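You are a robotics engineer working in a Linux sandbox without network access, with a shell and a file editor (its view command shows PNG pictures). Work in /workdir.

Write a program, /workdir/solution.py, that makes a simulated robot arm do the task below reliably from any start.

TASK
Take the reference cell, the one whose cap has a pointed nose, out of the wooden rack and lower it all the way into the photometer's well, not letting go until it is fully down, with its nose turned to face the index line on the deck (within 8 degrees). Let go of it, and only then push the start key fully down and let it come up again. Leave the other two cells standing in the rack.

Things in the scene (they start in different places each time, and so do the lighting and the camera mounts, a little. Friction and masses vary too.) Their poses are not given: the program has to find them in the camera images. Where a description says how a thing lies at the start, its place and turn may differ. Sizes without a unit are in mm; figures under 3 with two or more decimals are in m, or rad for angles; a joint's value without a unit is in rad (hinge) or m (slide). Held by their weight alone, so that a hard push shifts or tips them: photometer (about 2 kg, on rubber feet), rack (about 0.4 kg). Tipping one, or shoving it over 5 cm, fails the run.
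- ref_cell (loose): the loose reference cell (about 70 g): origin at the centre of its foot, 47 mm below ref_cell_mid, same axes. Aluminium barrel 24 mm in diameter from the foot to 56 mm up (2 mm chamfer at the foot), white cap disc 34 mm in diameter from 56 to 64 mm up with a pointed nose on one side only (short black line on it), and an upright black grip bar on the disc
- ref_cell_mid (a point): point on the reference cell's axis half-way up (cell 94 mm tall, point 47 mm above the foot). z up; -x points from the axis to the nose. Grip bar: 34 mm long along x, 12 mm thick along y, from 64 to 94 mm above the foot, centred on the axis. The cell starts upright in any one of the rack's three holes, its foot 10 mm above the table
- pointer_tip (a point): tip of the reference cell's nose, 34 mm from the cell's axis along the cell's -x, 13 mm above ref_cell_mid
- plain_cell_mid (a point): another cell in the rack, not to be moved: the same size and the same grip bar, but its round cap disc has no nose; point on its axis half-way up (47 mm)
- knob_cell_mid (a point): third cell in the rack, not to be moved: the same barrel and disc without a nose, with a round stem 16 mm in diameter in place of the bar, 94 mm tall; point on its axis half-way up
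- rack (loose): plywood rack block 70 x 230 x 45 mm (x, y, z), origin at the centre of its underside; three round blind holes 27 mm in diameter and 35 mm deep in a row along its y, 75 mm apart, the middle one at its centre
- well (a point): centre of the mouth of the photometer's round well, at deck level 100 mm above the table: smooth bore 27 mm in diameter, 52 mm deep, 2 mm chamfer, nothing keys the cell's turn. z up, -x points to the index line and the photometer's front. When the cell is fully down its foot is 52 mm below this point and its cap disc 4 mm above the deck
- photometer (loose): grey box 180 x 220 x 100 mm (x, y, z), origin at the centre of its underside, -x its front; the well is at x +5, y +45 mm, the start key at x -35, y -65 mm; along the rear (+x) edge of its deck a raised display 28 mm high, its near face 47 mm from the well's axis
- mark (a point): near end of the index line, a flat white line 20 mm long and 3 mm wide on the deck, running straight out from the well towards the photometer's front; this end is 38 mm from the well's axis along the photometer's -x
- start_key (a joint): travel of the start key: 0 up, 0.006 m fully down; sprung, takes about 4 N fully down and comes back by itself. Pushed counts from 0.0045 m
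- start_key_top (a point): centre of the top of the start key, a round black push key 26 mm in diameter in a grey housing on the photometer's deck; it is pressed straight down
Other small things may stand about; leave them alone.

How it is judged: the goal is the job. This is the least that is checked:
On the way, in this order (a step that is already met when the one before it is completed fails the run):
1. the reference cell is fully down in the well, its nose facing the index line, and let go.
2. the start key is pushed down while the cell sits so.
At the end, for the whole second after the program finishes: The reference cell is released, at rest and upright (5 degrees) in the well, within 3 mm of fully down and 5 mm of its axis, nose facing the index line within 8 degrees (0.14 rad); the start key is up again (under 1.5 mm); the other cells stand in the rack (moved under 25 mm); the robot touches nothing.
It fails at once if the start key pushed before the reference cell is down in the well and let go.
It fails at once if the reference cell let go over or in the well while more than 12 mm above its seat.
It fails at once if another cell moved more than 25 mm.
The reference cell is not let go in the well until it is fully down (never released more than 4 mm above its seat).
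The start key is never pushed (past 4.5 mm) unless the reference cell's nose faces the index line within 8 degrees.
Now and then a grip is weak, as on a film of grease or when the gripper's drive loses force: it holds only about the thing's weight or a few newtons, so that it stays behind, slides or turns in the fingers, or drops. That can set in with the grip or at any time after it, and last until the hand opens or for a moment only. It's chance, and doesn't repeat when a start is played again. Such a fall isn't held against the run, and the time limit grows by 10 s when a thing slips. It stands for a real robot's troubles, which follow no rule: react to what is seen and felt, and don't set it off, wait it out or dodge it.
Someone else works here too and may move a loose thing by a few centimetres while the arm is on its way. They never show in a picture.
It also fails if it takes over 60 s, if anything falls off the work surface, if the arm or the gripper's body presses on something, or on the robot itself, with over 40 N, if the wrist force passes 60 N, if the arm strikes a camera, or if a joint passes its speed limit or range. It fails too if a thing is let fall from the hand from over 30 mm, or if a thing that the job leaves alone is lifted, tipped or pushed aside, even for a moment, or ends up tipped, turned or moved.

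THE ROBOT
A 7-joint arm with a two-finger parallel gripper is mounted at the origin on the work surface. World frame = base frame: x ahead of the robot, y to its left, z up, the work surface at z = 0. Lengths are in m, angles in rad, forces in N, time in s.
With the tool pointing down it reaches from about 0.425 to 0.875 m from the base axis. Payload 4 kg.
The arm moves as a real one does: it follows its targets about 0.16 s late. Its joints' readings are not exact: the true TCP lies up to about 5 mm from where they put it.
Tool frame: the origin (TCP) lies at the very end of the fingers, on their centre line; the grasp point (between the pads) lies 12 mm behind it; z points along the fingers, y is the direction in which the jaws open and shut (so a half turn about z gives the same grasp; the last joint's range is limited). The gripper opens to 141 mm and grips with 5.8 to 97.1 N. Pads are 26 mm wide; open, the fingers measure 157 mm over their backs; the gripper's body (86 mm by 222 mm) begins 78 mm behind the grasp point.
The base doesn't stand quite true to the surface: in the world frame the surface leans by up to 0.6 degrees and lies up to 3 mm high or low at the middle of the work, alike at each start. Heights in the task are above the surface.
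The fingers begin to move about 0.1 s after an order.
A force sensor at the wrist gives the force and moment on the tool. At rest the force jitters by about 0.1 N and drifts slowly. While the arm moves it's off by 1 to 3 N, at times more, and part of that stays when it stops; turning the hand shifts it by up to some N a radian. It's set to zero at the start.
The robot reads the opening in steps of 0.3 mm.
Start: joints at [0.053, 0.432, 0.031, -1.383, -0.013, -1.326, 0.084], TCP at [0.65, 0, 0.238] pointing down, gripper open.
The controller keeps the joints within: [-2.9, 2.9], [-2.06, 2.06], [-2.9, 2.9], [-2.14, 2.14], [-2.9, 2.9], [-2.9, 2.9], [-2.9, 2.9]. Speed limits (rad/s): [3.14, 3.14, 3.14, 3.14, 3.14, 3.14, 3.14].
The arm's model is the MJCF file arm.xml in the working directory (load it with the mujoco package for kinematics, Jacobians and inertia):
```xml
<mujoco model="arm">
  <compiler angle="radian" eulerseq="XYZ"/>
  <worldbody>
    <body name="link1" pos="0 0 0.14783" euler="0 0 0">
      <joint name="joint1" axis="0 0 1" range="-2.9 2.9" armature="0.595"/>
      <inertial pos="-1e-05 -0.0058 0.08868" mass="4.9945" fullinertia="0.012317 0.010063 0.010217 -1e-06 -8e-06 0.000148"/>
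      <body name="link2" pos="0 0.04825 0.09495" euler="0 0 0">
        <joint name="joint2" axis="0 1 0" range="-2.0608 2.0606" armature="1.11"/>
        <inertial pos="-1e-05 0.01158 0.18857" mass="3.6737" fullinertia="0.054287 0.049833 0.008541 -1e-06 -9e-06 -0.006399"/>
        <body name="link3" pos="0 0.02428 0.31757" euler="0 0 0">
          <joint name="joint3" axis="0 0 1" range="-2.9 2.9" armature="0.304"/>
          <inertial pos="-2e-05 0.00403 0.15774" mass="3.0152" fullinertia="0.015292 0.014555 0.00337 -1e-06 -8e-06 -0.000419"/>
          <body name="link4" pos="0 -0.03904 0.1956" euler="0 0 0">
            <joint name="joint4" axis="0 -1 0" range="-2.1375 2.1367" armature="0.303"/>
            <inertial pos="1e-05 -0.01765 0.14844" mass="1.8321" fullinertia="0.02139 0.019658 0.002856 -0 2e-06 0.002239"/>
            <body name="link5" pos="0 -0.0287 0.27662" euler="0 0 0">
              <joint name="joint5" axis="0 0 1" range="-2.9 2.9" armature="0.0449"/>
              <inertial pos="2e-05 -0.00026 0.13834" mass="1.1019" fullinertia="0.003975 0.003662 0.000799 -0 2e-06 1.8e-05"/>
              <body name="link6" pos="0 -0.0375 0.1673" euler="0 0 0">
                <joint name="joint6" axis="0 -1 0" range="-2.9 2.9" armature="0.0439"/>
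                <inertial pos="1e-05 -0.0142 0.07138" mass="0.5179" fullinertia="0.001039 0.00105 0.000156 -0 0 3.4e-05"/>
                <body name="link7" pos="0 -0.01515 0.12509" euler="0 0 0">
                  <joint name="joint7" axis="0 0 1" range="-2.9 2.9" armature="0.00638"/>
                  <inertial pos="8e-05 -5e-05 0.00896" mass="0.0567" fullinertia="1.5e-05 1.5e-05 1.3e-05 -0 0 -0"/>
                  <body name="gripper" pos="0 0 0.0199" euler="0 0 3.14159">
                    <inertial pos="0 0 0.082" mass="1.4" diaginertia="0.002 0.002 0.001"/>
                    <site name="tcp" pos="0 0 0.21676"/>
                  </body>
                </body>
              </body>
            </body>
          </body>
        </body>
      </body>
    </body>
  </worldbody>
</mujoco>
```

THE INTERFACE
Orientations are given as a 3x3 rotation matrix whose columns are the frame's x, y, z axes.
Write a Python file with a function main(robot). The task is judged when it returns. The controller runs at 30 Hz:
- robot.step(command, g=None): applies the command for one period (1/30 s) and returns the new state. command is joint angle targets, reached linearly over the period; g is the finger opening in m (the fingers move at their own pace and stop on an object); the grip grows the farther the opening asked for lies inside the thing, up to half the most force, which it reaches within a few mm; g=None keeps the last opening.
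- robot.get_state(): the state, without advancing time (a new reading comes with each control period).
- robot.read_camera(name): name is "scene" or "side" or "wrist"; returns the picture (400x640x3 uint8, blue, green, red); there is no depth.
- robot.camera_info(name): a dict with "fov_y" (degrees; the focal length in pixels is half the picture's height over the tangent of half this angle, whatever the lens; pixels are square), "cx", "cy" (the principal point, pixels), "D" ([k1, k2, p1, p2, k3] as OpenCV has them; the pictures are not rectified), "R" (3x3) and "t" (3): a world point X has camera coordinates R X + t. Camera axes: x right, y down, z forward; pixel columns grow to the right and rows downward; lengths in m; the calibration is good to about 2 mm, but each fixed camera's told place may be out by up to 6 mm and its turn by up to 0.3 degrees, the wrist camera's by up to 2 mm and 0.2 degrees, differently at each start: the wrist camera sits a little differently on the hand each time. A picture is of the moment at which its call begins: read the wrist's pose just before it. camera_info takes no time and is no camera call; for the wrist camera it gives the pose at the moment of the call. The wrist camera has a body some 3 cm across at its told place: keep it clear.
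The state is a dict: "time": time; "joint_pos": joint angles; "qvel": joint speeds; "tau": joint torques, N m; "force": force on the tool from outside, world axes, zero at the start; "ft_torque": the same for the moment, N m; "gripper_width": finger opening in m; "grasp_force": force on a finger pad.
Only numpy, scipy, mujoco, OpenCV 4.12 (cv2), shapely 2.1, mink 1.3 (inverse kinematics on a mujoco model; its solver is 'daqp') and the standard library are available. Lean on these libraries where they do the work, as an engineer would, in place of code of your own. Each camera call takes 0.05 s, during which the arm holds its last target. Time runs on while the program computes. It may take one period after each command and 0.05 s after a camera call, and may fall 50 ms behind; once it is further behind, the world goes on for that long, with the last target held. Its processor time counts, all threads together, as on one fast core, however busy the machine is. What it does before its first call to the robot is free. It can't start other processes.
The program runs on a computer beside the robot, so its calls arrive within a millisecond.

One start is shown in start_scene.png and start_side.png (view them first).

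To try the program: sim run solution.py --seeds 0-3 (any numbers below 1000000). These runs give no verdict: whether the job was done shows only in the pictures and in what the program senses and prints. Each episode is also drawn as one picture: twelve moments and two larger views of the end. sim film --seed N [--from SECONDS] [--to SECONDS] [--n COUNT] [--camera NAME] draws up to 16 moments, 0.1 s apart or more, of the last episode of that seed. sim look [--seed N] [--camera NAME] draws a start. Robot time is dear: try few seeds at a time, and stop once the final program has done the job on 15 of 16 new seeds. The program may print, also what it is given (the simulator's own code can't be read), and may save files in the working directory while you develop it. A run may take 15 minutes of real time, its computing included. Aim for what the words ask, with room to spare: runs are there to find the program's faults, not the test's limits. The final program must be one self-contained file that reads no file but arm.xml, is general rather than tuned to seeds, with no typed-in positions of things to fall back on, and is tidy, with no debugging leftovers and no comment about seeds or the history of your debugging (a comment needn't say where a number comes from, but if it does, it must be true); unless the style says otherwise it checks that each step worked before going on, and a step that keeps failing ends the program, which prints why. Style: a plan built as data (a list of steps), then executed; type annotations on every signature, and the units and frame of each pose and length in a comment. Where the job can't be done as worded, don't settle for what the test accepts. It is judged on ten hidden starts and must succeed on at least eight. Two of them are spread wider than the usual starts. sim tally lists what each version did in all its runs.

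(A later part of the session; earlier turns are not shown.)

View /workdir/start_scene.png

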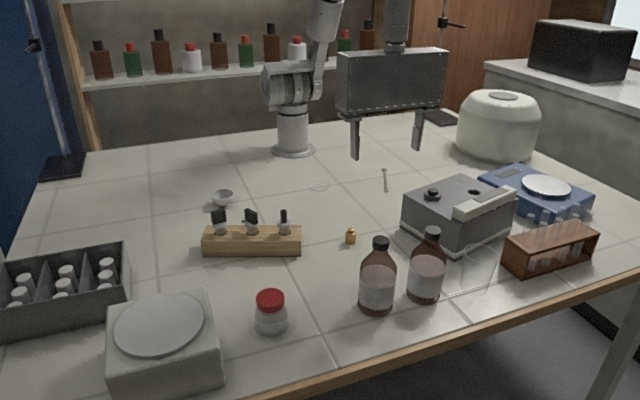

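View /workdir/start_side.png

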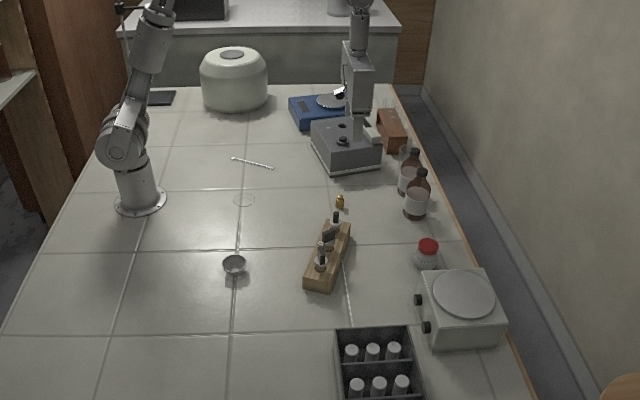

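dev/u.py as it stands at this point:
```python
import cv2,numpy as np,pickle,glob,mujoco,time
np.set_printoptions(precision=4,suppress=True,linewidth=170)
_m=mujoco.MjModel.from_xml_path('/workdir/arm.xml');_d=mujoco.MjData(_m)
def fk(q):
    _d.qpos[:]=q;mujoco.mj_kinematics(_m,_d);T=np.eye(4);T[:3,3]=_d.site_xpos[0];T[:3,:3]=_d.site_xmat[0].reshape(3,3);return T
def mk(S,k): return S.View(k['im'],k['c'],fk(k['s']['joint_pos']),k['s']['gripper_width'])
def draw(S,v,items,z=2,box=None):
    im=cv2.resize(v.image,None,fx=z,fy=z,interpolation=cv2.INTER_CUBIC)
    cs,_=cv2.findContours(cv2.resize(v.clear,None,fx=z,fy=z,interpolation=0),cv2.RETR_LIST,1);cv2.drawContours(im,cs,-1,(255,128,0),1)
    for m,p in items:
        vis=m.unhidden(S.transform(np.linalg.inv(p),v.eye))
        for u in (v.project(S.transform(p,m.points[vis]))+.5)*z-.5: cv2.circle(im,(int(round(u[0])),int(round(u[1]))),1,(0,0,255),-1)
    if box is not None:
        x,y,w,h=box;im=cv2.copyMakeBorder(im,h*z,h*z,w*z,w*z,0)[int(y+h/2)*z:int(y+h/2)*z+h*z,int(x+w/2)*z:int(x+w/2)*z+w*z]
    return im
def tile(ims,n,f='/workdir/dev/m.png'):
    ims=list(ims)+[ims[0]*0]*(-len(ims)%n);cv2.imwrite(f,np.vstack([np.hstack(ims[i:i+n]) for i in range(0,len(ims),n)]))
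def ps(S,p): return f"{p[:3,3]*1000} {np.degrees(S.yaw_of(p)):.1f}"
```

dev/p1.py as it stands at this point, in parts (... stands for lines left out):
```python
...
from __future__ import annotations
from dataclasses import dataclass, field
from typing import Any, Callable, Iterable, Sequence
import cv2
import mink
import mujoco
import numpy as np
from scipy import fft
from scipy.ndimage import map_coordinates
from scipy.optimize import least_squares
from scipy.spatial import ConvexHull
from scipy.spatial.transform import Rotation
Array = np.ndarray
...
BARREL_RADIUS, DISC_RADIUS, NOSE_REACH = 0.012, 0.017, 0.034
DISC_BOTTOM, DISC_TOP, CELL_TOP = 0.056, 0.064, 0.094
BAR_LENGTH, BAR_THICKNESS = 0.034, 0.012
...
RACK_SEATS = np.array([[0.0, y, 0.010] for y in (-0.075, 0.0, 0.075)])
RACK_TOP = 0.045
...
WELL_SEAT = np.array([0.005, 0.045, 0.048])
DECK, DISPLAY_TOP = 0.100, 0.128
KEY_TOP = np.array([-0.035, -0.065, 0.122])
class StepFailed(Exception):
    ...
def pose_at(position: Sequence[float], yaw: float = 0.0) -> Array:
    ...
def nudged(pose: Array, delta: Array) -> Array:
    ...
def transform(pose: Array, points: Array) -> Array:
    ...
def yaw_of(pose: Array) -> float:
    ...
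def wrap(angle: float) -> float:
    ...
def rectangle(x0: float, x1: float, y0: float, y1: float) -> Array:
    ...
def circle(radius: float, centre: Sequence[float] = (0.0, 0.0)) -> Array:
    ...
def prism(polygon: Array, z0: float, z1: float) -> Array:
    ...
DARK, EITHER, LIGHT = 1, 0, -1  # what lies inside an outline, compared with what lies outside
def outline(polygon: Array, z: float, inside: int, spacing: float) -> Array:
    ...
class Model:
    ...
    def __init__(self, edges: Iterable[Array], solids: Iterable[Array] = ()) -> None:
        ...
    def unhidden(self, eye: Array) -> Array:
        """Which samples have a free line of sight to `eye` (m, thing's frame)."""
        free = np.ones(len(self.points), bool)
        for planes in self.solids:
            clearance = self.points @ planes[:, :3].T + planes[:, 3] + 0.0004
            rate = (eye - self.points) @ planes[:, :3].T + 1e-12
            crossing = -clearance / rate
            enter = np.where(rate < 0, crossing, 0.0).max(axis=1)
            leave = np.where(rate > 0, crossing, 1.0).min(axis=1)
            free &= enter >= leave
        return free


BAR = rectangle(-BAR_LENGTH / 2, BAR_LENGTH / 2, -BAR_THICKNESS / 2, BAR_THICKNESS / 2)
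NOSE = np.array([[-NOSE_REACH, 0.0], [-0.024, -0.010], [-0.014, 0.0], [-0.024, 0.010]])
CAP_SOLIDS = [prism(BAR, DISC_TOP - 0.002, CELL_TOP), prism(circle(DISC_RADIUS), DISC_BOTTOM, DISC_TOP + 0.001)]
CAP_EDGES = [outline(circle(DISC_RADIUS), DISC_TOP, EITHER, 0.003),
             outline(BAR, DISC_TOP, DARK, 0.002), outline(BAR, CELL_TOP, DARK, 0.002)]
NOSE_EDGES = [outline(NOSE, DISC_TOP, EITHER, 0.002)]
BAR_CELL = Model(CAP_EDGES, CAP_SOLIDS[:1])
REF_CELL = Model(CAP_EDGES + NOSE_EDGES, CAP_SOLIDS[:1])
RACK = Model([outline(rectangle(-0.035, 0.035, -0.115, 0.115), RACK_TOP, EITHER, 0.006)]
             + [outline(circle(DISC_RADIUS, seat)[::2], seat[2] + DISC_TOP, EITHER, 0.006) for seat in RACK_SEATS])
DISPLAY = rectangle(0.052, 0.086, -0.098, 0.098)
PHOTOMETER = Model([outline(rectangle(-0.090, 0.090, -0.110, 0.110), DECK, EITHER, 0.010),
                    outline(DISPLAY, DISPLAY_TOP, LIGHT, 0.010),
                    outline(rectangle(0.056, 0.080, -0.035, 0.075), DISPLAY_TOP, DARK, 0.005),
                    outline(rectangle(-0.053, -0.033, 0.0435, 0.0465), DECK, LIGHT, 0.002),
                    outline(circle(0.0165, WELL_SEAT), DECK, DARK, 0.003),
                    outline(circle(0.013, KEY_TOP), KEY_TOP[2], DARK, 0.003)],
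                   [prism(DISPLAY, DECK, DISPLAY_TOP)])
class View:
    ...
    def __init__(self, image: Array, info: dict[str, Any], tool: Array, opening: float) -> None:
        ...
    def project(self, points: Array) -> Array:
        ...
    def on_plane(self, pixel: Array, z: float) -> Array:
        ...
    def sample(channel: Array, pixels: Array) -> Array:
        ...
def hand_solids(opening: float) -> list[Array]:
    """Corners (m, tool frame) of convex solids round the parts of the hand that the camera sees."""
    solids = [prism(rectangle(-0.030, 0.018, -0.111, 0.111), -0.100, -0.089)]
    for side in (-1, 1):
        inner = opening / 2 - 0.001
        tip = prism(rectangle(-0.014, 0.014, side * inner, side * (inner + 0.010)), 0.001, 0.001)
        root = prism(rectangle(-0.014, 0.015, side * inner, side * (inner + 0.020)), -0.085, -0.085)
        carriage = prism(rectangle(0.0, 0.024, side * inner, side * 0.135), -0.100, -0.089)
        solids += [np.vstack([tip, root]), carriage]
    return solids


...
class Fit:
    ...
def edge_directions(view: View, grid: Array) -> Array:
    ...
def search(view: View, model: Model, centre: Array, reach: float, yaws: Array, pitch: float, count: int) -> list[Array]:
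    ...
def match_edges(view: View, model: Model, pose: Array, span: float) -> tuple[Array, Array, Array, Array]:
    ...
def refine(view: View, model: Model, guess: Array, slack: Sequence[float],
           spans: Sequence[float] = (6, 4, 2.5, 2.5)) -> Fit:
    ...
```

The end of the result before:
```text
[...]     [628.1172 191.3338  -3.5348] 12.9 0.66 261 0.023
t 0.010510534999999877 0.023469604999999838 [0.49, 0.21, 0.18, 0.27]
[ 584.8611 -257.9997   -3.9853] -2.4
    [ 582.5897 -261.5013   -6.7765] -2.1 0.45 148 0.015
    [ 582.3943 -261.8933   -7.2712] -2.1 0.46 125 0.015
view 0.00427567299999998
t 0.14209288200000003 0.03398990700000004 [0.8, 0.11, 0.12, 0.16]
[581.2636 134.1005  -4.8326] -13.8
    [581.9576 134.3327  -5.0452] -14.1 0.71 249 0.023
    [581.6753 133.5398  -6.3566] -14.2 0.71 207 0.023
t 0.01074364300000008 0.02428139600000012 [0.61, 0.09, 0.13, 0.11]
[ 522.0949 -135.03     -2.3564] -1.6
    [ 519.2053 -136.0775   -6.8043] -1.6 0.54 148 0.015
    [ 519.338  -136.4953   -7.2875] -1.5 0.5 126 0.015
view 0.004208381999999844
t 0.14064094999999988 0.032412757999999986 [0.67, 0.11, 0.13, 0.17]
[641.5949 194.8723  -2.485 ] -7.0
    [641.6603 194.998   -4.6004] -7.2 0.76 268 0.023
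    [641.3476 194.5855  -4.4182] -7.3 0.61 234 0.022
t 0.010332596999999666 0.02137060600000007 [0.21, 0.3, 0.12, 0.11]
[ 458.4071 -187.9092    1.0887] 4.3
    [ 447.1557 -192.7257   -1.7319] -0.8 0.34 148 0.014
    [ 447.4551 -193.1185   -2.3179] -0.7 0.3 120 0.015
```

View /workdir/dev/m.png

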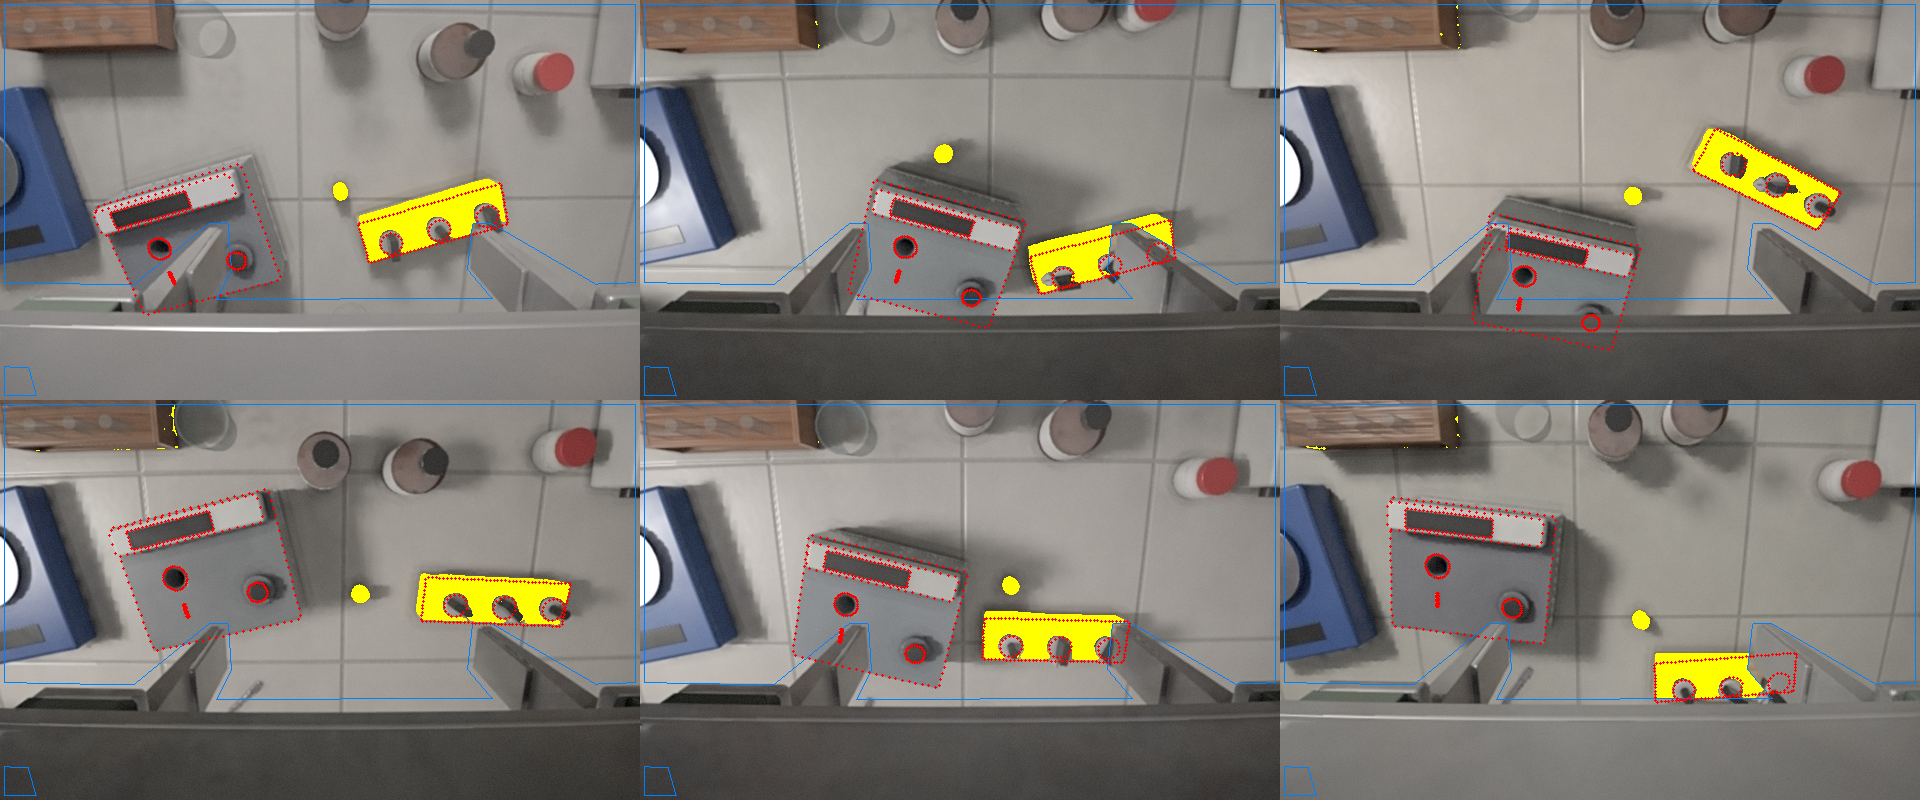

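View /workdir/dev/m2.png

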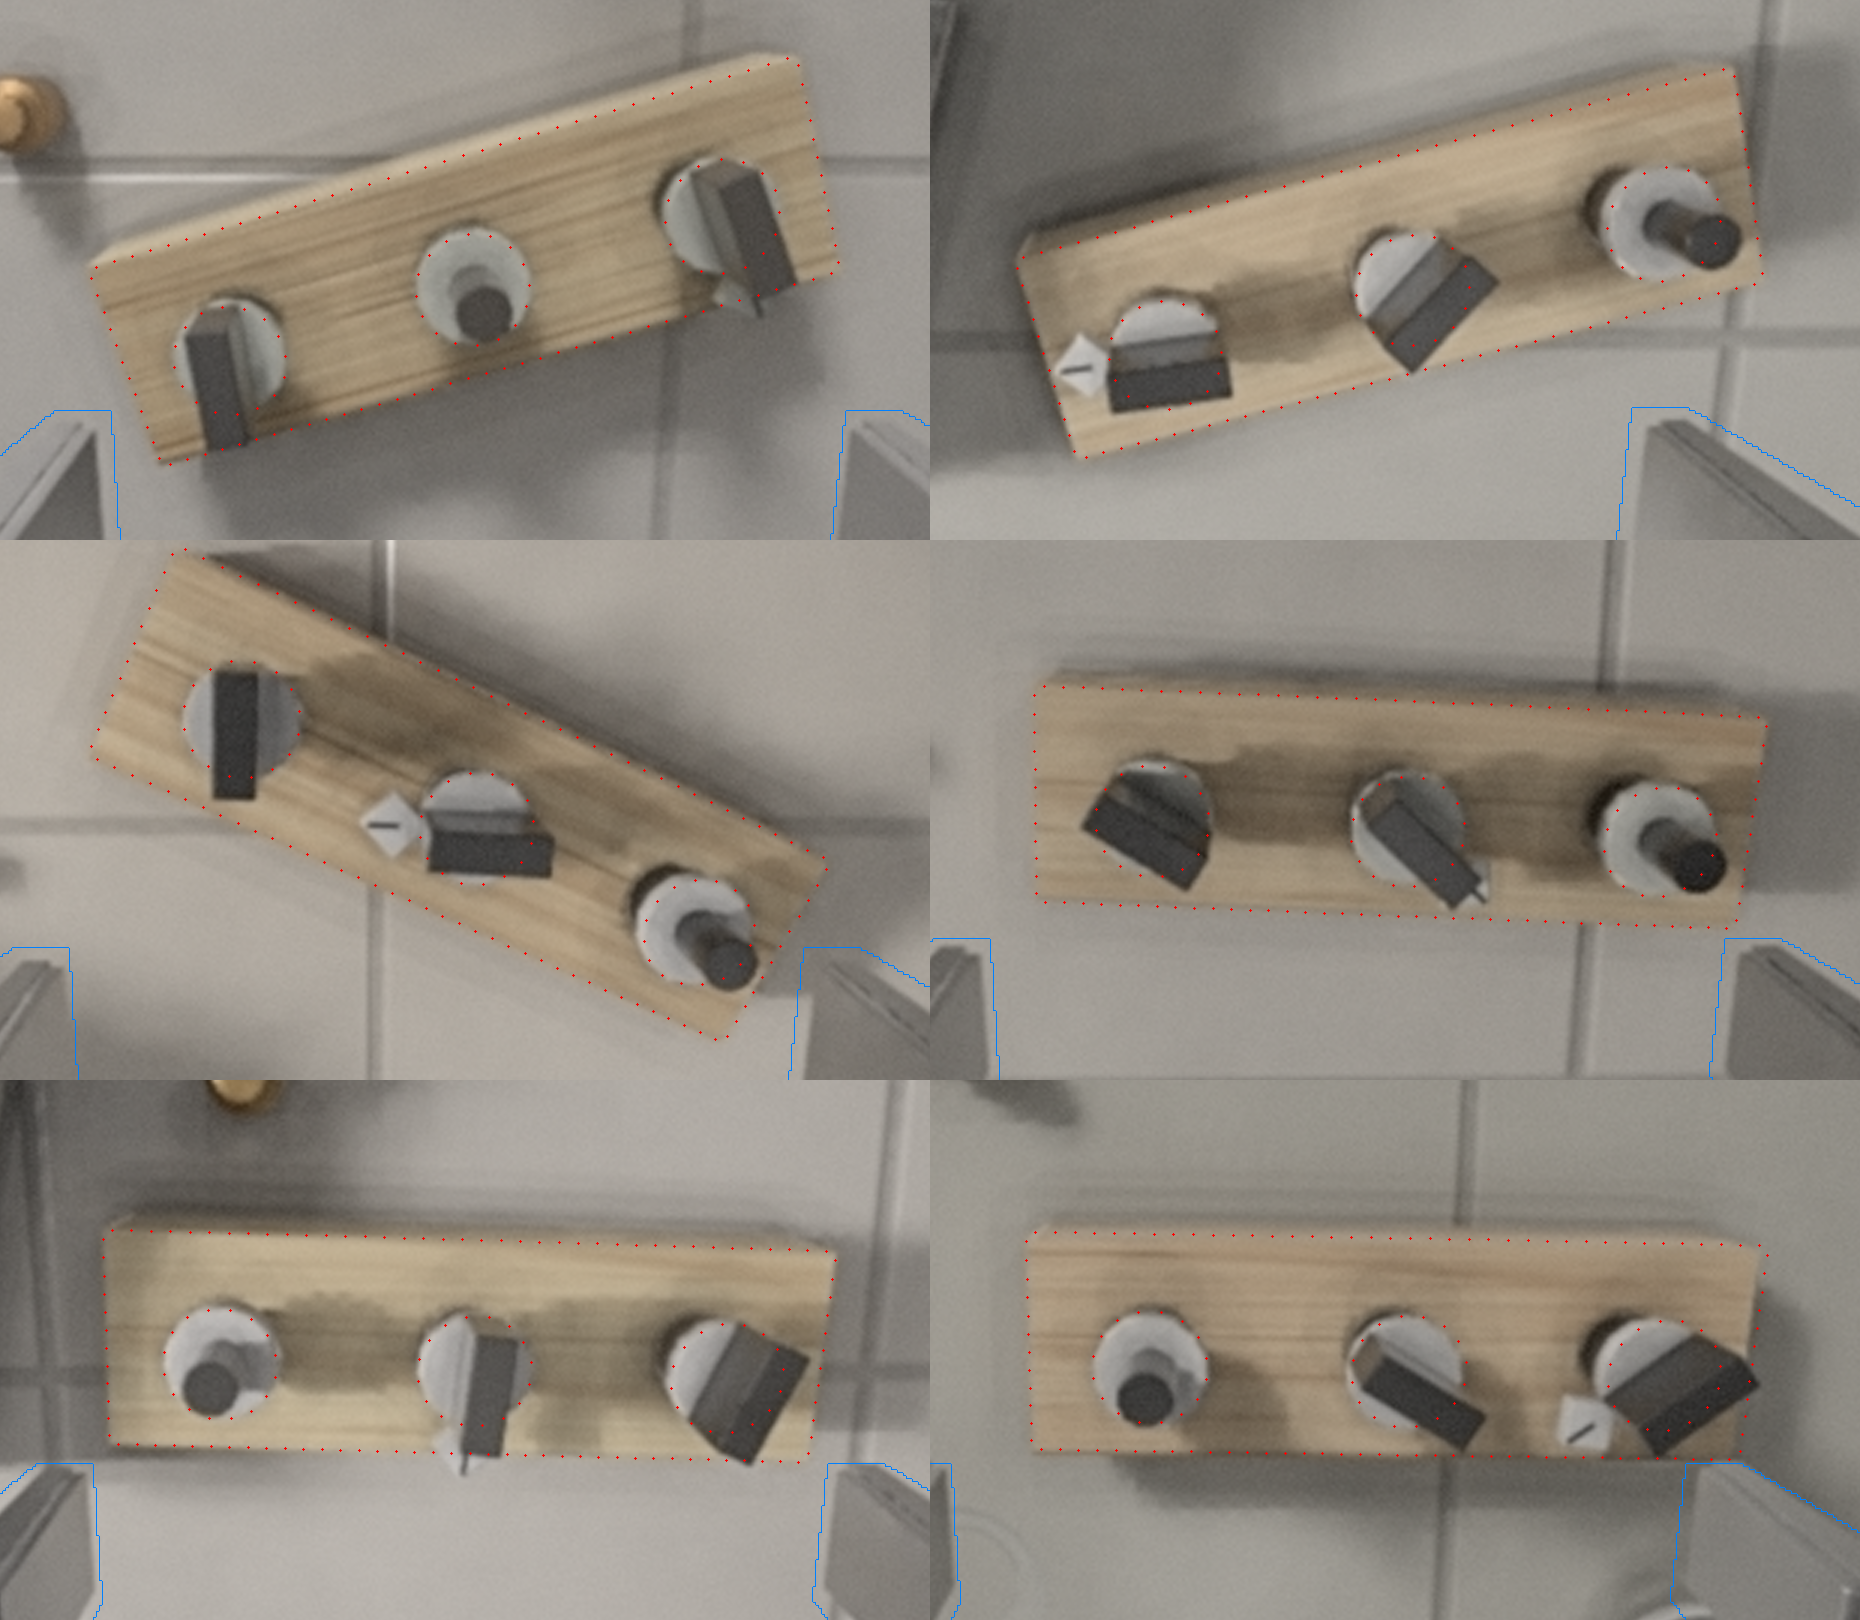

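```bash
cd /workdir/dev; cat > cal.py <<'E'
from u import *
import p1 as S
from scipy.optimize import least_squares
data=[d for d in pickle.load(open('ph.pkl','rb'))];del data[5]
views=[mk(S,pickle.load(open(f,'rb'))[0][i]) for f,i,_ in data];poses=[d[2] for d in data]
names='dx0 dx1 dy sx0 sx1 sy0 sy1 sz wr kr kz deckx decky'.split()
x=np.array([.052,.086,.098,.056,.080,-.035,.075,.128,.0165,.013,.122,.09,.11]);x0=x.copy()
def rect(a,b,c,d,z,sh,r0,sp):
    o=S.outline(S.rectangle(*r0),z,sh,sp);o[:,0]=a+(o[:,0]-r0[0])*(b-a)/(r0[1]-r0[0]);o[:,1]=c+(o[:,1]-r0[2])*(d-c)/(r0[3]-r0[2]);return o
O=[S.outline(S.rectangle(-.053,-.033,.0435,.0465),.1,-1,.002)]
def rows(x):
    return [rect(-x[11],x[11],-x[12],x[12],.1,0,(-.09,.09,-.11,.11),.01),rect(x[0],x[1],-x[2],x[2],.128,-1,(.052,.086,-.098,.098),.01),rect(*x[3:8],1,(.056,.08,-.035,.075),.005),O[0],S.outline(S.circle(x[8],S.WELL_SEAT),.1,1,.01),S.outline(S.circle(x[9],S.KEY_TOP),x[10],1,.01)]
for it in range(4):
    m=S.Model(rows(x),[S.prism(S.DISPLAY,.1,.127)]);M=[]
    for v,p in zip(views,poses):
        P,n,e,w=S.match_edges(v,m,p,2.5);idx=[np.argmin(np.abs(m.points-q).sum(1)) for q in P];M.append((idx,n,e,w))
    def res(y):
        P=np.vstack(rows(y[:13]))[:,:3];r=[(y[:13]-x0)/.003]
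        for k,(v,p,(idx,n,e,w)) in enumerate(zip(views,poses,M)):
            d=y[13+4*k:17+4*k];r.append(np.sqrt(w)*((v.project(S.transform(S.nudged(p,[*d[:3],0,0,d[3]]),P[idx]))-e)*n).sum(1))
        return np.concatenate(r)
    y=least_squares(res,np.r_[x,np.zeros(4*len(views))],loss='cauchy',f_scale=.4,x_scale=.001,max_nfev=15).x;x=y[:13]
    poses=[S.nudged(p,[*y[13+4*k:16+4*k],0,0,y[16+4*k]]) for k,p in enumerate(poses)]
    print(dict(zip(names,(x*1000).round(1).tolist())))
for p in poses:print(ps(S,p))
E
python cal.py
```

```text
{'dx0': 52.8, 'dx1': 87.0, 'dy': 98.5, 'sx0': 56.5, 'sx1': 80.1, 'sy0': -35.1, 'sy1': 74.6, 'sz': 128.6, 'wr': 17.2, 'kr': 12.8, 'kz': 119.6, 'deckx': 90.2, 'decky': 110.0}
{'dx0': 52.9, 'dx1': 87.6, 'dy': 99.2, 'sx0': 56.7, 'sx1': 80.3, 'sy0': -35.0, 'sy1': 74.8, 'sz': 129.1, 'wr': 17.2, 'kr': 13.3, 'kz': 118.5, 'deckx': 90.3, 'decky': 110.2}
{'dx0': 53.0, 'dx1': 87.6, 'dy': 99.3, 'sx0': 56.7, 'sx1': 80.3, 'sy0': -34.9, 'sy1': 74.8, 'sz': 129.3, 'wr': 17.2, 'kr': 13.8, 'kz': 116.5, 'deckx': 90.2, 'decky': 110.2}
{'dx0': 52.9, 'dx1': 87.6, 'dy': 99.2, 'sx0': 56.6, 'sx1': 80.2, 'sy0': -34.8, 'sy1': 74.7, 'sz': 129.4, 'wr': 17.2, 'kr': 13.9, 'kz': 115.2, 'deckx': 90.1, 'decky': 110.1}
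[538.3076 204.7047  -3.2817] 15.6
[538.2338 204.2319  -3.8628] 15.8
[516.1887  52.7178  -5.3375] -16.2
[516.1114  52.1536  -5.5514] -16.4
[472.1518  86.2212  -2.8828] -14.0
[627.5297 191.4939  -3.9931] 12.8
[627.5945 191.0541  -3.7827] 12.7
[581.286  134.2042  -6.0224] -14.2
[581.2793 133.6409  -6.5779] -14.2
[640.8607 194.9145  -5.036 ] -7.3
[640.7154 194.6543  -4.9115] -7.4
```

```bash
cd /workdir/dev; python - <<'E'
s=open('p1.py').read()
s=s.replace("DISPLAY = rectangle(0.052, 0.086, -0.098, 0.098)","DISPLAY = rectangle(0.0525, 0.0875, -0.099, 0.099)")
s=s.replace("rectangle(0.056, 0.080, -0.035, 0.075), DISPLAY_TOP, DARK","rectangle(0.0565, 0.0803, -0.035, 0.075), DISPLAY_TOP + 0.001, DARK")
s=s.replace("circle(0.0165, WELL_SEAT)","circle(0.017, WELL_SEAT)")
s=s.replace("outline(circle(0.013, KEY_TOP), KEY_TOP[2], DARK, 0.003)","outline(circle(0.0135, KEY_TOP)[::2], KEY_TOP[2] - 0.004, DARK, 0.006)")
s=s.replace("rectangle(-0.030, 0.018, -0.111, 0.111), -0.100, -0.089)","rectangle(-0.030, 0.017, -0.140, 0.140), -0.100, -0.089)")
open('p1.py','w').write(s)
E
cat > p2.py <<'E'


UPRIGHT_SLACK = (0.01, 0.01, 0.004, 0.0, 0.0, 0.1)  # for refine(): a thing that stands on the surface


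def turns(centre: float, reach: float, step: float) -> Array:
    """Headings (rad) `step` apart, up to `reach` to either side of `centre`."""
    return centre + np.arange(-reach, reach, step)


def find(view: View, model: Model, centre: Array, reach: float, yaws: Array, pitch: float) -> Fit:
    """Best fit of an upright `model` within `reach` (m) of `centre` (m, world); `pitch` (m) is the search grid's."""
    fits = [refine(view, model, pose, UPRIGHT_SLACK) for pose in search(view, model, centre, reach, yaws, pitch, 3)]
    return max(fits, key=lambda fit: fit.support * fit.seen)


def find_again(view: View, model: Model, pose: Array, name: str) -> Array:
    """Pose of a thing last seen at `pose`, which someone may have moved by some centimetres since."""
    fit = find(view, model, pose[:3, 3], 0.07, turns(yaw_of(pose), 0.4, 0.06), 0.003)
    print(name, fit.pose[:3, 3].round(4), round(yaw_of(fit.pose), 3), round(fit.support, 2), fit.seen)  # DBG
    if fit.support < 0.25 or fit.seen < 40:
        raise StepFailed(f"the {name} is not where it was last seen")
    return fit.pose


def nose_evidence(view: View, cell: Array) -> float:
    """Share of the nose's place on a cell at pose `cell` that shows something other than the rack's plywood."""
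    spots = Model([outline(NOSE.mean(axis=0) + share * (NOSE - NOSE.mean(axis=0)), DISC_TOP, EITHER, 0.001)
                   for share in (0.3, 0.5, 0.7)], CAP_SOLIDS)
    pixels = view.project(transform(cell, spots.points[spots.unhidden(transform(np.linalg.inv(cell), view.eye))]))
    return float(np.sum(view.sample(view.clear - view.plywood, pixels)) / (len(pixels) + 5))


def find_cell(view: View, foot: Array, reach: float) -> Fit:
    """The reference cell's best upright fit with its foot within `reach` (m) of `foot` (m, world)."""
    poses = search(view, REF_CELL, foot, reach, turns(0.0, np.pi, 0.1), 0.001, 3)
    fits = [refine(view, REF_CELL, pose, (0.003, 0.003, 0.0003, 0.0, 0.0, 0.1), (3, 2.5, 2)) for pose in poses]
    return max(fits, key=lambda fit: fit.support)


# ---------------------------------------------------------------- arm

PERIOD = 1 / 30  # s
POINT_DOWN = np.diag([1.0, -1.0, -1.0, 1.0])  # the tool's pose in a z-up frame at the TCP
OPEN, AROUND_BAR, SQUEEZE, SHUT = 0.140, 0.040, 0.004, 0.0  # finger openings (m)


def tool_down(position: Sequence[float], yaw: float) -> Array:
    """Pose of the tool pointing down with the TCP at `position` (m) and its x axis heading `yaw` (rad)."""
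    return pose_at(position, yaw) @ POINT_DOWN


def raised(pose: Array, height: float) -> Array:
    """`pose` moved up by `height` (m)."""
    return pose_at((0, 0, height)) @ pose


class Arm:
    """Straight-line moves, guarded descents, the fingers and the wrist camera."""

    def __init__(self, robot: Any) -> None:
        self.robot = robot
        self.model = mujoco.MjModel.from_xml_path("arm.xml")
        self.data = mujoco.MjData(self.model)
        self.configuration = mink.Configuration(self.model)
        self.reach_task = mink.FrameTask("tcp", "site", position_cost=1.0, orientation_cost=0.5)
        self.posture_task = mink.PostureTask(self.model, cost=0.004)
        self.limits = [mink.ConfigurationLimit(self.model, min_distance_from_limits=0.06)]
        self.state = robot.get_state()
        self.home = np.array(self.state["joint_pos"])  # rad
        self.joints = self.home.copy()  # last joint targets (rad)
        self.target = self.forward(self.joints)  # last pose asked of the tool
        self.opening = OPEN  # last opening asked of the fingers (m)
        self.camera = transform(np.linalg.inv(self.target), self.look().eye)  # m, tool frame

    def forward(self, joints: Array) -> Array:
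        """The tool's pose at the given joint angles (rad)."""
        self.data.qpos[:] = joints
        mujoco.mj_kinematics(self.model, self.data)
        pose = pose_at(self.data.site("tcp").xpos)
        pose[:3, :3] = self.data.site("tcp").xmat.reshape(3, 3)
        return pose

    def inverse(self, pose: Array, start: Array, posture: Array, rounds: int) -> Array:
        """Joint angles (rad) that put the tool at `pose`, found from `start` and near `posture`."""
        self.configuration.update(start)
        self.reach_task.set_target(mink.SE3.from_matrix(pose))
        self.posture_task.set_target(posture)
        for _ in range(rounds):
            velocity = mink.solve_ik(self.configuration, [self.reach_task, self.posture_task], 1.0, "daqp",
                                     damping=1e-4, limits=self.limits)
            self.configuration.integrate_inplace(velocity, 1.0)
        return self.configuration.q.copy()

    def posture_for(self, pose: Array) -> Array:
        """Elbow-up joint angles (rad) that put the tool at `pose`."""
        guess = self.home.copy()
        guess[0] += np.arctan2(pose[1, 3], pose[0, 3])
        guess[6] = np.clip(wrap(guess[6] + guess[0] - self.home[0] - np.arctan2(pose[0, 1], -pose[1, 1])), -2.8, 2.8)
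        joints = self.inverse(pose, guess, guess, 10)
        return self.inverse(pose, joints, joints, 3)

    def strain(self, pose: Array) -> float:
        """How awkward `pose` is: the last joint's angle (rad), or infinity when out of reach."""
        joints = self.posture_for(pose)
        return abs(joints[6]) if np.abs(self.forward(joints) - pose).max() < 0.002 else np.inf

    @property
    def tool(self) -> Array:
        """The tool's pose by the latest joint readings."""
        return self.forward(self.state["joint_pos"])

    @property
    def force(self) -> Array:
        """Latest force on the tool (N, world axes)."""
        return np.array(self.state["force"])

    def command(self, pose: Array, posture: Array | None = None) -> None:
        """Aim the tool at `pose` for one period."""
        joints = self.inverse(pose, self.joints, self.joints if posture is None else posture, 2)
        self.joints = self.joints + (joints - self.joints) / max(1.0, np.abs(joints - self.joints).max() / (2.6 * PERIOD))
        self.target = pose
        self.state = self.robot.step(self.joints, self.opening)

    def hold(self, duration: float) -> Array:
        """Keep the target for `duration` (s); returns the mean force (N, world axes)."""
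        forces = []
        for _ in range(round(duration / PERIOD)):
            self.state = self.robot.step(self.joints, self.opening)
            forces.append(self.force)
        return np.mean(forces, axis=0)

    def settle(self) -> None:
        """Wait for the arm to catch up with its target and come to rest."""
        self.hold(0.2)
        for _ in range(20):
            if np.abs(self.state["qvel"]).max() < 0.015:
                return
            self.hold(PERIOD)

    def set_fingers(self, opening: float) -> None:
        """Ask for `opening` (m) and wait until the fingers stop."""
        self.opening = opening
        self.hold(0.2)
        for _ in range(20):
            before = self.state["gripper_width"]
            self.hold(2 * PERIOD)
            if abs(self.state["gripper_width"] - before) < 0.0005:
                return

    def move(self, goal: Array, speed: float = 0.3, watch: Callable[[], None] | None = None) -> None:
        """Move the tool in a straight line to the pose `goal` at a mean `speed` (m/s), calling `watch` each period."""
        start, first, last = self.target, self.joints, self.posture_for(goal)
        if np.abs(self.forward(last) - goal).max() > 0.002:
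            raise StepFailed(f"the arm cannot reach {goal[:3, 3].round(3)}")
        distance = np.linalg.norm(goal[:3, 3] - start[:3, 3])
        duration = max(distance / speed, 2.0 * np.sqrt(distance), np.abs(last - first).max() / 1.2, 0.2)
        count = int(np.ceil(duration / PERIOD))
        for t in np.arange(1, count + 1) / count:
            share = t ** 3 * (10 - 15 * t + 6 * t * t)
            posture = first + share * (last - first)
            pose = self.forward(posture)  # turning as the joints do takes the way round that joint 7 allows
            pose[:3, 3] = start[:3, 3] + share * (goal[:3, 3] - start[:3, 3])
            self.command(pose, posture)
            if np.linalg.norm(self.force) > 25.0:
                self.stop()
                raise StepFailed("the hand ran into something")
            if watch:
                watch()
        self.target = goal

    def stop(self) -> None:
        """Give up what is left of a motion and stay where the tool is."""
        self.joints = np.array(self.state["joint_pos"])
        self.target = self.tool
        self.settle()

    def feel_down(self, goal: Array, speed: Callable[[float], float], limit: float) -> Array:
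        """Lower the tool towards the pose `goal` until it is there or is pushed back with `limit` (N).

        `speed` gives m/s for the height (m) still to go. The tool gives way to sideways forces.
        Returns one row per period: the TCP's height (m) and the upward force (N).
        """
        rest = self.hold(0.1)
        left, aside, trace = self.target[2, 3] - goal[2, 3], np.zeros(2), []
        lag = 8
        while lag:
            left = max(0.0, left - speed(left) * PERIOD)
            lag -= left == 0.0
            self.command(pose_at((*aside, left)) @ goal)
            push = self.force - rest
            trace.append([self.tool[2, 3], push[2]])
            if push[2] > limit or np.linalg.norm(push) > 25.0:
                break
            sideways = np.linalg.norm(push[:2])
            if sideways > 1.5:
                aside += push[:2] / sideways * min(0.0003, 0.00005 * (sideways - 1.5))
        return np.array(trace)

    def look(self) -> View:
        """Take a picture with the wrist camera."""
        self.state = self.robot.get_state()
        info = self.robot.camera_info("wrist")
        return View(self.robot.read_camera("wrist"), info, self.tool, self.state["gripper_width"])

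    def look_from_above(self, point: Array, height: float, yaw: float) -> View:
        """Take a picture with the camera straight over `point` (m, world) and the TCP at `height` (m), heading `yaw`."""
        offset = transform(tool_down((0, 0, 0), yaw), self.camera)
        self.move(tool_down((point[0] - offset[0], point[1] - offset[1], height), yaw))
        self.settle()
        return self.look()


# ---------------------------------------------------------------- the job

GRIP_HEIGHT = 0.069  # TCP above the cell's foot (m): the fingertips stop 5 mm short of the disc


@dataclass
class Job:
    """The arm, and the latest knowledge of the scene as poses in the world."""
    arm: Arm
    rack: Array | None = None
    photometer: Array | None = None
    cell: Array | None = None
    grip: Array | None = None  # the held cell's pose in the tool frame

    @property
    def seat(self) -> Array:
        """The pose that the cell is to end in."""
        return self.photometer @ pose_at(WELL_SEAT)


def survey(job: Job) -> None:
    """Find the rack and the photometer in a picture from high above the work area."""
    view = job.arm.look_from_above(np.array([0.60, 0.0]), 0.40, 0.0)
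    _, _, sizes, centres = cv2.connectedComponentsWithStats(view.plywood)
    wood = view.on_plane(centres[1 + np.argmax(sizes[1:, cv2.CC_STAT_AREA])], RACK_TOP) * [1, 1, 0]
    rack = find(view, RACK, wood, 0.07, turns(0.0, np.pi / 2, 0.08), 0.004)
    photometer = find(view, PHOTOMETER, view.eye * [1, 1, 0], 0.36, turns(0.0, np.pi, 0.08), 0.004)
    print(rack.support, photometer.support)  # DBG
    job.rack, job.photometer = rack.pose, photometer.pose


def identify_cell(job: Job) -> None:
    """Look down on the rack and pick out the cell that has a nose."""
    view = job.arm.look_from_above(job.rack[:3, 3], 0.20, yaw_of(job.rack))
    job.rack = find_again(view, RACK, job.rack, "rack")
    fits = [find_cell(view, foot, 0.003) for foot in transform(job.rack, RACK_SEATS)]
    poses = [fit.pose @ pose_at((0, 0, 0), turn) for fit in fits for turn in (0.0, np.pi)]
    evidence = [nose_evidence(view, pose) for pose in poses]
    print(np.round(evidence, 2), [round(f.support, 2) for f in fits])  # DBG
    job.cell = poses[int(np.argmax(evidence))]


def grasp_cell(job: Job) -> None:
    """Take the cell by its bar."""
    arm = job.arm
    holds = [tool_down((0, 0, GRIP_HEIGHT), turn) for turn in (0.0, np.pi)]
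    hold = min(holds, key=lambda h: max(arm.strain(job.cell @ h), arm.strain(job.seat @ h)))
    arm.opening = AROUND_BAR
    for _ in range(3):
        arm.move(raised(job.cell @ hold, 0.045))
        arm.settle()
        view = arm.look()
        rack = find_again(view, RACK, job.rack, "rack")
        foot = transform(rack @ np.linalg.inv(job.rack), job.cell[:3, 3])
        fit = refine(view, REF_CELL, pose_at(foot, yaw_of(job.cell)), (0.003, 0.003, 0.0003, 0.0, 0.0, 0.1))
        print('cell', job.cell[:3, 3].round(4), yaw_of(job.cell), fit.pose[:3, 3].round(4), yaw_of(fit.pose), fit.support, fit.seen)  # DBG
        moved = np.linalg.norm(fit.pose[:3, 3] - job.cell[:3, 3])
        job.rack, job.cell = rack, fit.pose
        if moved < 0.005:
            break
    arm.move(raised(job.cell @ hold, 0.035))
    trace = arm.feel_down(job.cell @ hold, lambda left: 0.05, 5.0)
    arm.look()
    arm.set_fingers(SQUEEZE)
    print('grip', arm.state["gripper_width"], arm.state["grasp_force"], arm.force, trace[-1])  # DBG
    arm.look()
    job.grip = np.linalg.inv(hold)


def carry_cell(job: Job) -> None:
    arm = job.arm
    arm.move(raised(arm.target, 0.12))
    arm.look()
    arm.move(raised(job.seat @ np.linalg.inv(job.grip), 0.052 + 0.03))
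    arm.settle()
    job.photometer = find_again(arm.look(), PHOTOMETER, job.photometer, "photometer")
    arm.move(raised(job.seat @ np.linalg.inv(job.grip), 0.052 + 0.008))
    arm.settle()
    job.photometer = find_again(arm.look(), PHOTOMETER, job.photometer, "photometer")
    goal = job.seat @ np.linalg.inv(job.grip)
    trace = arm.feel_down(raised(goal, -0.006), lambda left: 0.03 if 0.014 < left < 0.050 else 0.012, 4.0)
    print('seat', trace[-1], goal[2, 3])  # DBG
    arm.stop()
    arm.look()
    arm.set_fingers(AROUND_BAR)
    arm.move(raised(arm.target, 0.05))
    view = arm.look_from_above(job.seat[:3, 3], 0.18, yaw_of(job.seat))
    job.photometer = find_again(view, PHOTOMETER, job.photometer, "photometer")
    fit = find_cell(view, job.seat[:3, 3], 0.004)
    print('in well', (np.linalg.inv(job.seat) @ fit.pose)[:3, 3], yaw_of(np.linalg.inv(job.seat) @ fit.pose), fit.support)  # DBG
    arm.opening = SHUT
    key = job.photometer @ tool_down(KEY_TOP, 0.0)
    arm.move(raised(key, 0.015))
    arm.settle()
    job.photometer = find_again(arm.look(), PHOTOMETER, job.photometer, "photometer")
    key = job.photometer @ tool_down(KEY_TOP, 0.0)
    trace = arm.feel_down(raised(key, -0.02), lambda left: 0.012, 8.0)
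    print((trace[::2] - [key[2, 3], 0]).round(4).tolist())  # DBG
    arm.stop()
    arm.move(raised(key, 0.06))


def main(robot: Any) -> None:
    job = Job(Arm(robot))
    for step in (survey, identify_cell, grasp_cell, carry_cell):
        step(job)
        print(step.__name__, job.arm.state["time"])
E
cat > wrap.py <<'E'


_main = main
def main(robot):
    import pickle, time, os
    class P:
        def __init__(s): s.pics=[]; s.log=[]
        def get_state(s): s.s=robot.get_state(); return s.s
        def camera_info(s,n): s.c=robot.camera_info(n); return s.c
        def read_camera(s,n):
            im=robot.read_camera(n); s.pics.append(dict(n=n,s=s.s,c=s.c,im=im)); return im
        def step(s,q,g=None):
            if 'HOOK' in globals(): g=HOOK(s,q,g)
            s.s=robot.step(q,g); s.log.append((np.array(q),g,s.s)); return s.s
    p=P()
    try: _main(p)
    finally:
        name=f'dev/d/r{int(time.time())%100000}_{os.getpid()}_{np.random.default_rng().integers(1000)}.pkl'; print(name)
        pickle.dump((p.pics,p.log),open(name,'wb'))
E
cat > b.sh <<'E'
cd /workdir/dev; cat p1.py p2.py > full.py; cat full.py wrap.py > run.py
E
sh b.sh; cd ..; sim run dev/run.py --seeds 0-2
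```

```text
seed 0: ran (20.97 s, 0.43 s of it while the program computed)
  peaks (forces smoothed over 0.04 s; joint_speed as a share of its limit): {'wrist_N': 13.51, 'joint_speed': 0.69}
  printed:
    0.5883336154813249 0.8124767682662913
    survey 1.2833
    rack [ 0.4888 -0.2182 -0.0056] 0.265 0.78 148
    [0.04 0.07 0.09 0.04 0.87 0.05] [0.36, 0.66, 0.8]
    identify_cell 3.3167
    rack [ 0.4885 -0.2183 -0.0058] 0.264 0.68 97
    cell [ 0.4691 -0.1459  0.0044] -1.422692229374907 [ 0.4689 -0.1459  0.0041] -1.426958127662123 0.6660456638309089 110
    grip 0.011655 48.547868728637695 [ 0.77090519 -0.98987854  0.11545575] [0.07344807 0.08235195]
    grasp_cell 7.1833
    photometer [ 0.5161  0.0532 -0.0039] -0.285 0.81 198
    photometer [ 0.516  0.053 -0.004] -0.285 0.79 192
    seat [0.11258649 4.90504104] 0.11295399859645414
    photometer [ 0.5156  0.0539 -0.0035] -0.289 0.61 171
    in well [ 9.60088560e-04 -8.20842091e-04 -1.27500637e-05] -0.004204470478659258 0.8192052120221374
    photometer [ 0.5153  0.0535 -0.0026] -0.292 0.68 191
    [[0.0144, 0.1214], [0.0142, 0.127], [0.0137, 0.3895], [0.013, 0.0419], [0.0122, -0.0616], [0.0115, -0.1507], [0.0107, 0.0858], [0.0099, -0.0482], [0.0091, -0.6134], [0.0083, -0.4391], [0.0075, 0.0605], [0.0067, -0.2395], [0.0059, 0.1995], [0.0051, 0.07], [0.0043, 0.3135], [0.0035, 0.2299], [0.0027, 0.3598], [0.0019, 0.206], [0.0011, -0.2709], [0.0003, -0.2179], [-0.0005, 0.1065], [-0.0012, 1.2129], [-0.0019, 1.267], [-0.0027, 2.1655], [-0.0034, 2.4596], [-0.0042, 2.3942], [-0.005, 3.1441], [-0.0059, 3.0398], [-0.0067, 3.6664], [-0.0072, 9.2594]]
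    carry_cell 19.6667
    dev/d/r16348_6884_525.pkl
seed 1: ran (20.49 s, 0.49 s of it while the program computed)
  peaks (forces smoothed over 0.04 s; joint_speed as a share of its limit): {'wrist_N': 11.86, 'joint_speed': 0.38}
  printed:
    0.48109881602026316 0.6948526140813012
    survey 1.2167
    rack [ 0.5485 -0.1626 -0.0059] 0.288 0.57 148
    [0.94 0.   0.   0.   0.   0.  ] [0.71, 0.42, 0.61]
    identify_cell 3.2
    rack [ 0.5473 -0.1636 -0.0064] 0.293 0.46 139
    cell [ 0.5693 -0.2351  0.004 ] 0.41445383859374557 [ 0.5691 -0.2362  0.0035] 0.4260721592926602 0.6914905592071059 110
    grip 0.011655 48.53776037693024 [0.28943365 0.26461554 0.21696738] [0.07282358 0.25069556]
    grasp_cell 6.225
    photometer [ 0.5381  0.2043 -0.0042] 0.275 0.69 199
    photometer [ 0.5381  0.2043 -0.0038] 0.272 0.75 191
    seat [0.11395366 4.47358565] 0.11321308347156492
    photometer [ 0.5367  0.2022 -0.0044] 0.232 0.31 171
    in well [ 5.52006671e-05  3.04653826e-03 -2.23885106e-05] 0.04202038055012983 0.8386188619000755
    photometer [ 0.5375  0.2042 -0.0025] 0.269 0.8 193
    [[0.013, 0.2287], [0.013, 0.3073], [0.0126, 0.0941], [0.012, 0.3503], [0.0113, 0.0302], [0.0107, -0.1185], [0.0102, 0.4168], [0.0097, 0.1294], [0.0092, -0.2046], [0.0086, 0.1366], [0.0076, 0.011], [0.0065, 0.3225], [0.0054, -0.5991], [0.0044, -0.2496], [0.0035, 0.1985], [0.0026, 0.1783], [0.0018, 0.1874], [0.0009, 0.1217], [0.0001, 0.0262], [-0.0007, 0.3393], [-0.0013, 1.5308], [-0.0021, 1.8928], [-0.0028, 2.0244], [-0.0036, 2.8009], [-0.0044, 2.6719], [-0.0052, 2.9909], [-0.006, 3.5723], [-0.0068, 4.0276], [-0.007, 9.0475]]
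    carry_cell 19.1417
    dev/d/r16347_6885_155.pkl
seed 2: ran (20.17 s, 0.38 s of it while the program computed)
  peaks (forces smoothed over 0.04 s; joint_speed as a share of its limit): {'wrist_N': 12.94, 'joint_speed': 0.68}; upsets: ['photometer was moved 19 mm at 9.1 s']
  printed:
    0.45091146903766977 0.8399777387594425
    survey 1.2167
    rack [ 0.6167 -0.2438 -0.0074] -0.436 0.59 148
    [0.05 0.01 0.94 0.08 0.05 0.  ] [0.38, 0.91, 0.56]
    identify_cell 3.1417
    rack [ 0.6178 -0.2439 -0.0041] -0.434 0.58 106
    cell [ 0.6169 -0.2444  0.0026] -1.625264559467077 [ 0.6172 -0.2458  0.0058] -1.6239075584260065 0.6335045487670734 110
    grip 0.011655 48.54611814022064 [-0.40561614 -0.10732898  0.2160459 ] [0.07501619 0.42639443]
    grasp_cell 6.3917
    photometer [ 0.4714  0.0863 -0.0038] -0.245 0.81 198
    photometer [ 0.4878  0.0774 -0.0045] -0.247 0.77 213
    seat [0.11625625 5.89445489] 0.11249490752307029
    photometer [ 0.4876  0.0778 -0.0042] -0.246 0.69 171
    in well [-1.06959018e-03 -7.76820885e-04 -1.02063492e-05] -0.006594829368453511 0.8040412425589949
    photometer [ 0.4878  0.0776 -0.0037] -0.248 0.72 192
    [[0.0146, 0.2496], [0.0145, -0.1962], [0.014, -0.1667], [0.0133, 0.2575], [0.0126, 0.1686], [0.0118, 0.0648], [0.011, -0.0444], [0.0103, -0.1597], [0.0095, -0.0109], [0.0087, 0.5681], [0.0079, -0.023], [0.0071, -0.0033], [0.0063, -0.1132], [0.0055, -0.0361], [0.0047, 0.0552], [0.0039, 0.109], [0.0031, 0.1832], [0.0023, -0.4034], [0.0015, -0.1534], [0.0007, -0.0371], [0.0, 1.5062], [-0.0007, 1.5193], [-0.0015, 1.9495], [-0.0022, 2.5801], [-0.0031, 3.0602], [-0.0038, 3.4213], [-0.0047, 3.5701], [-0.0054, 3.8411]]
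    carry_cell 18.875
    dev/d/r16348_6886_871.pkl
seed 0 drawn, picture: /workdir/pics/film_10_0.png
seed 1 drawn, picture: /workdir/pics/film_10_1.png
seed 2 drawn, picture: /workdir/pics/film_10_2.png
3 run
```

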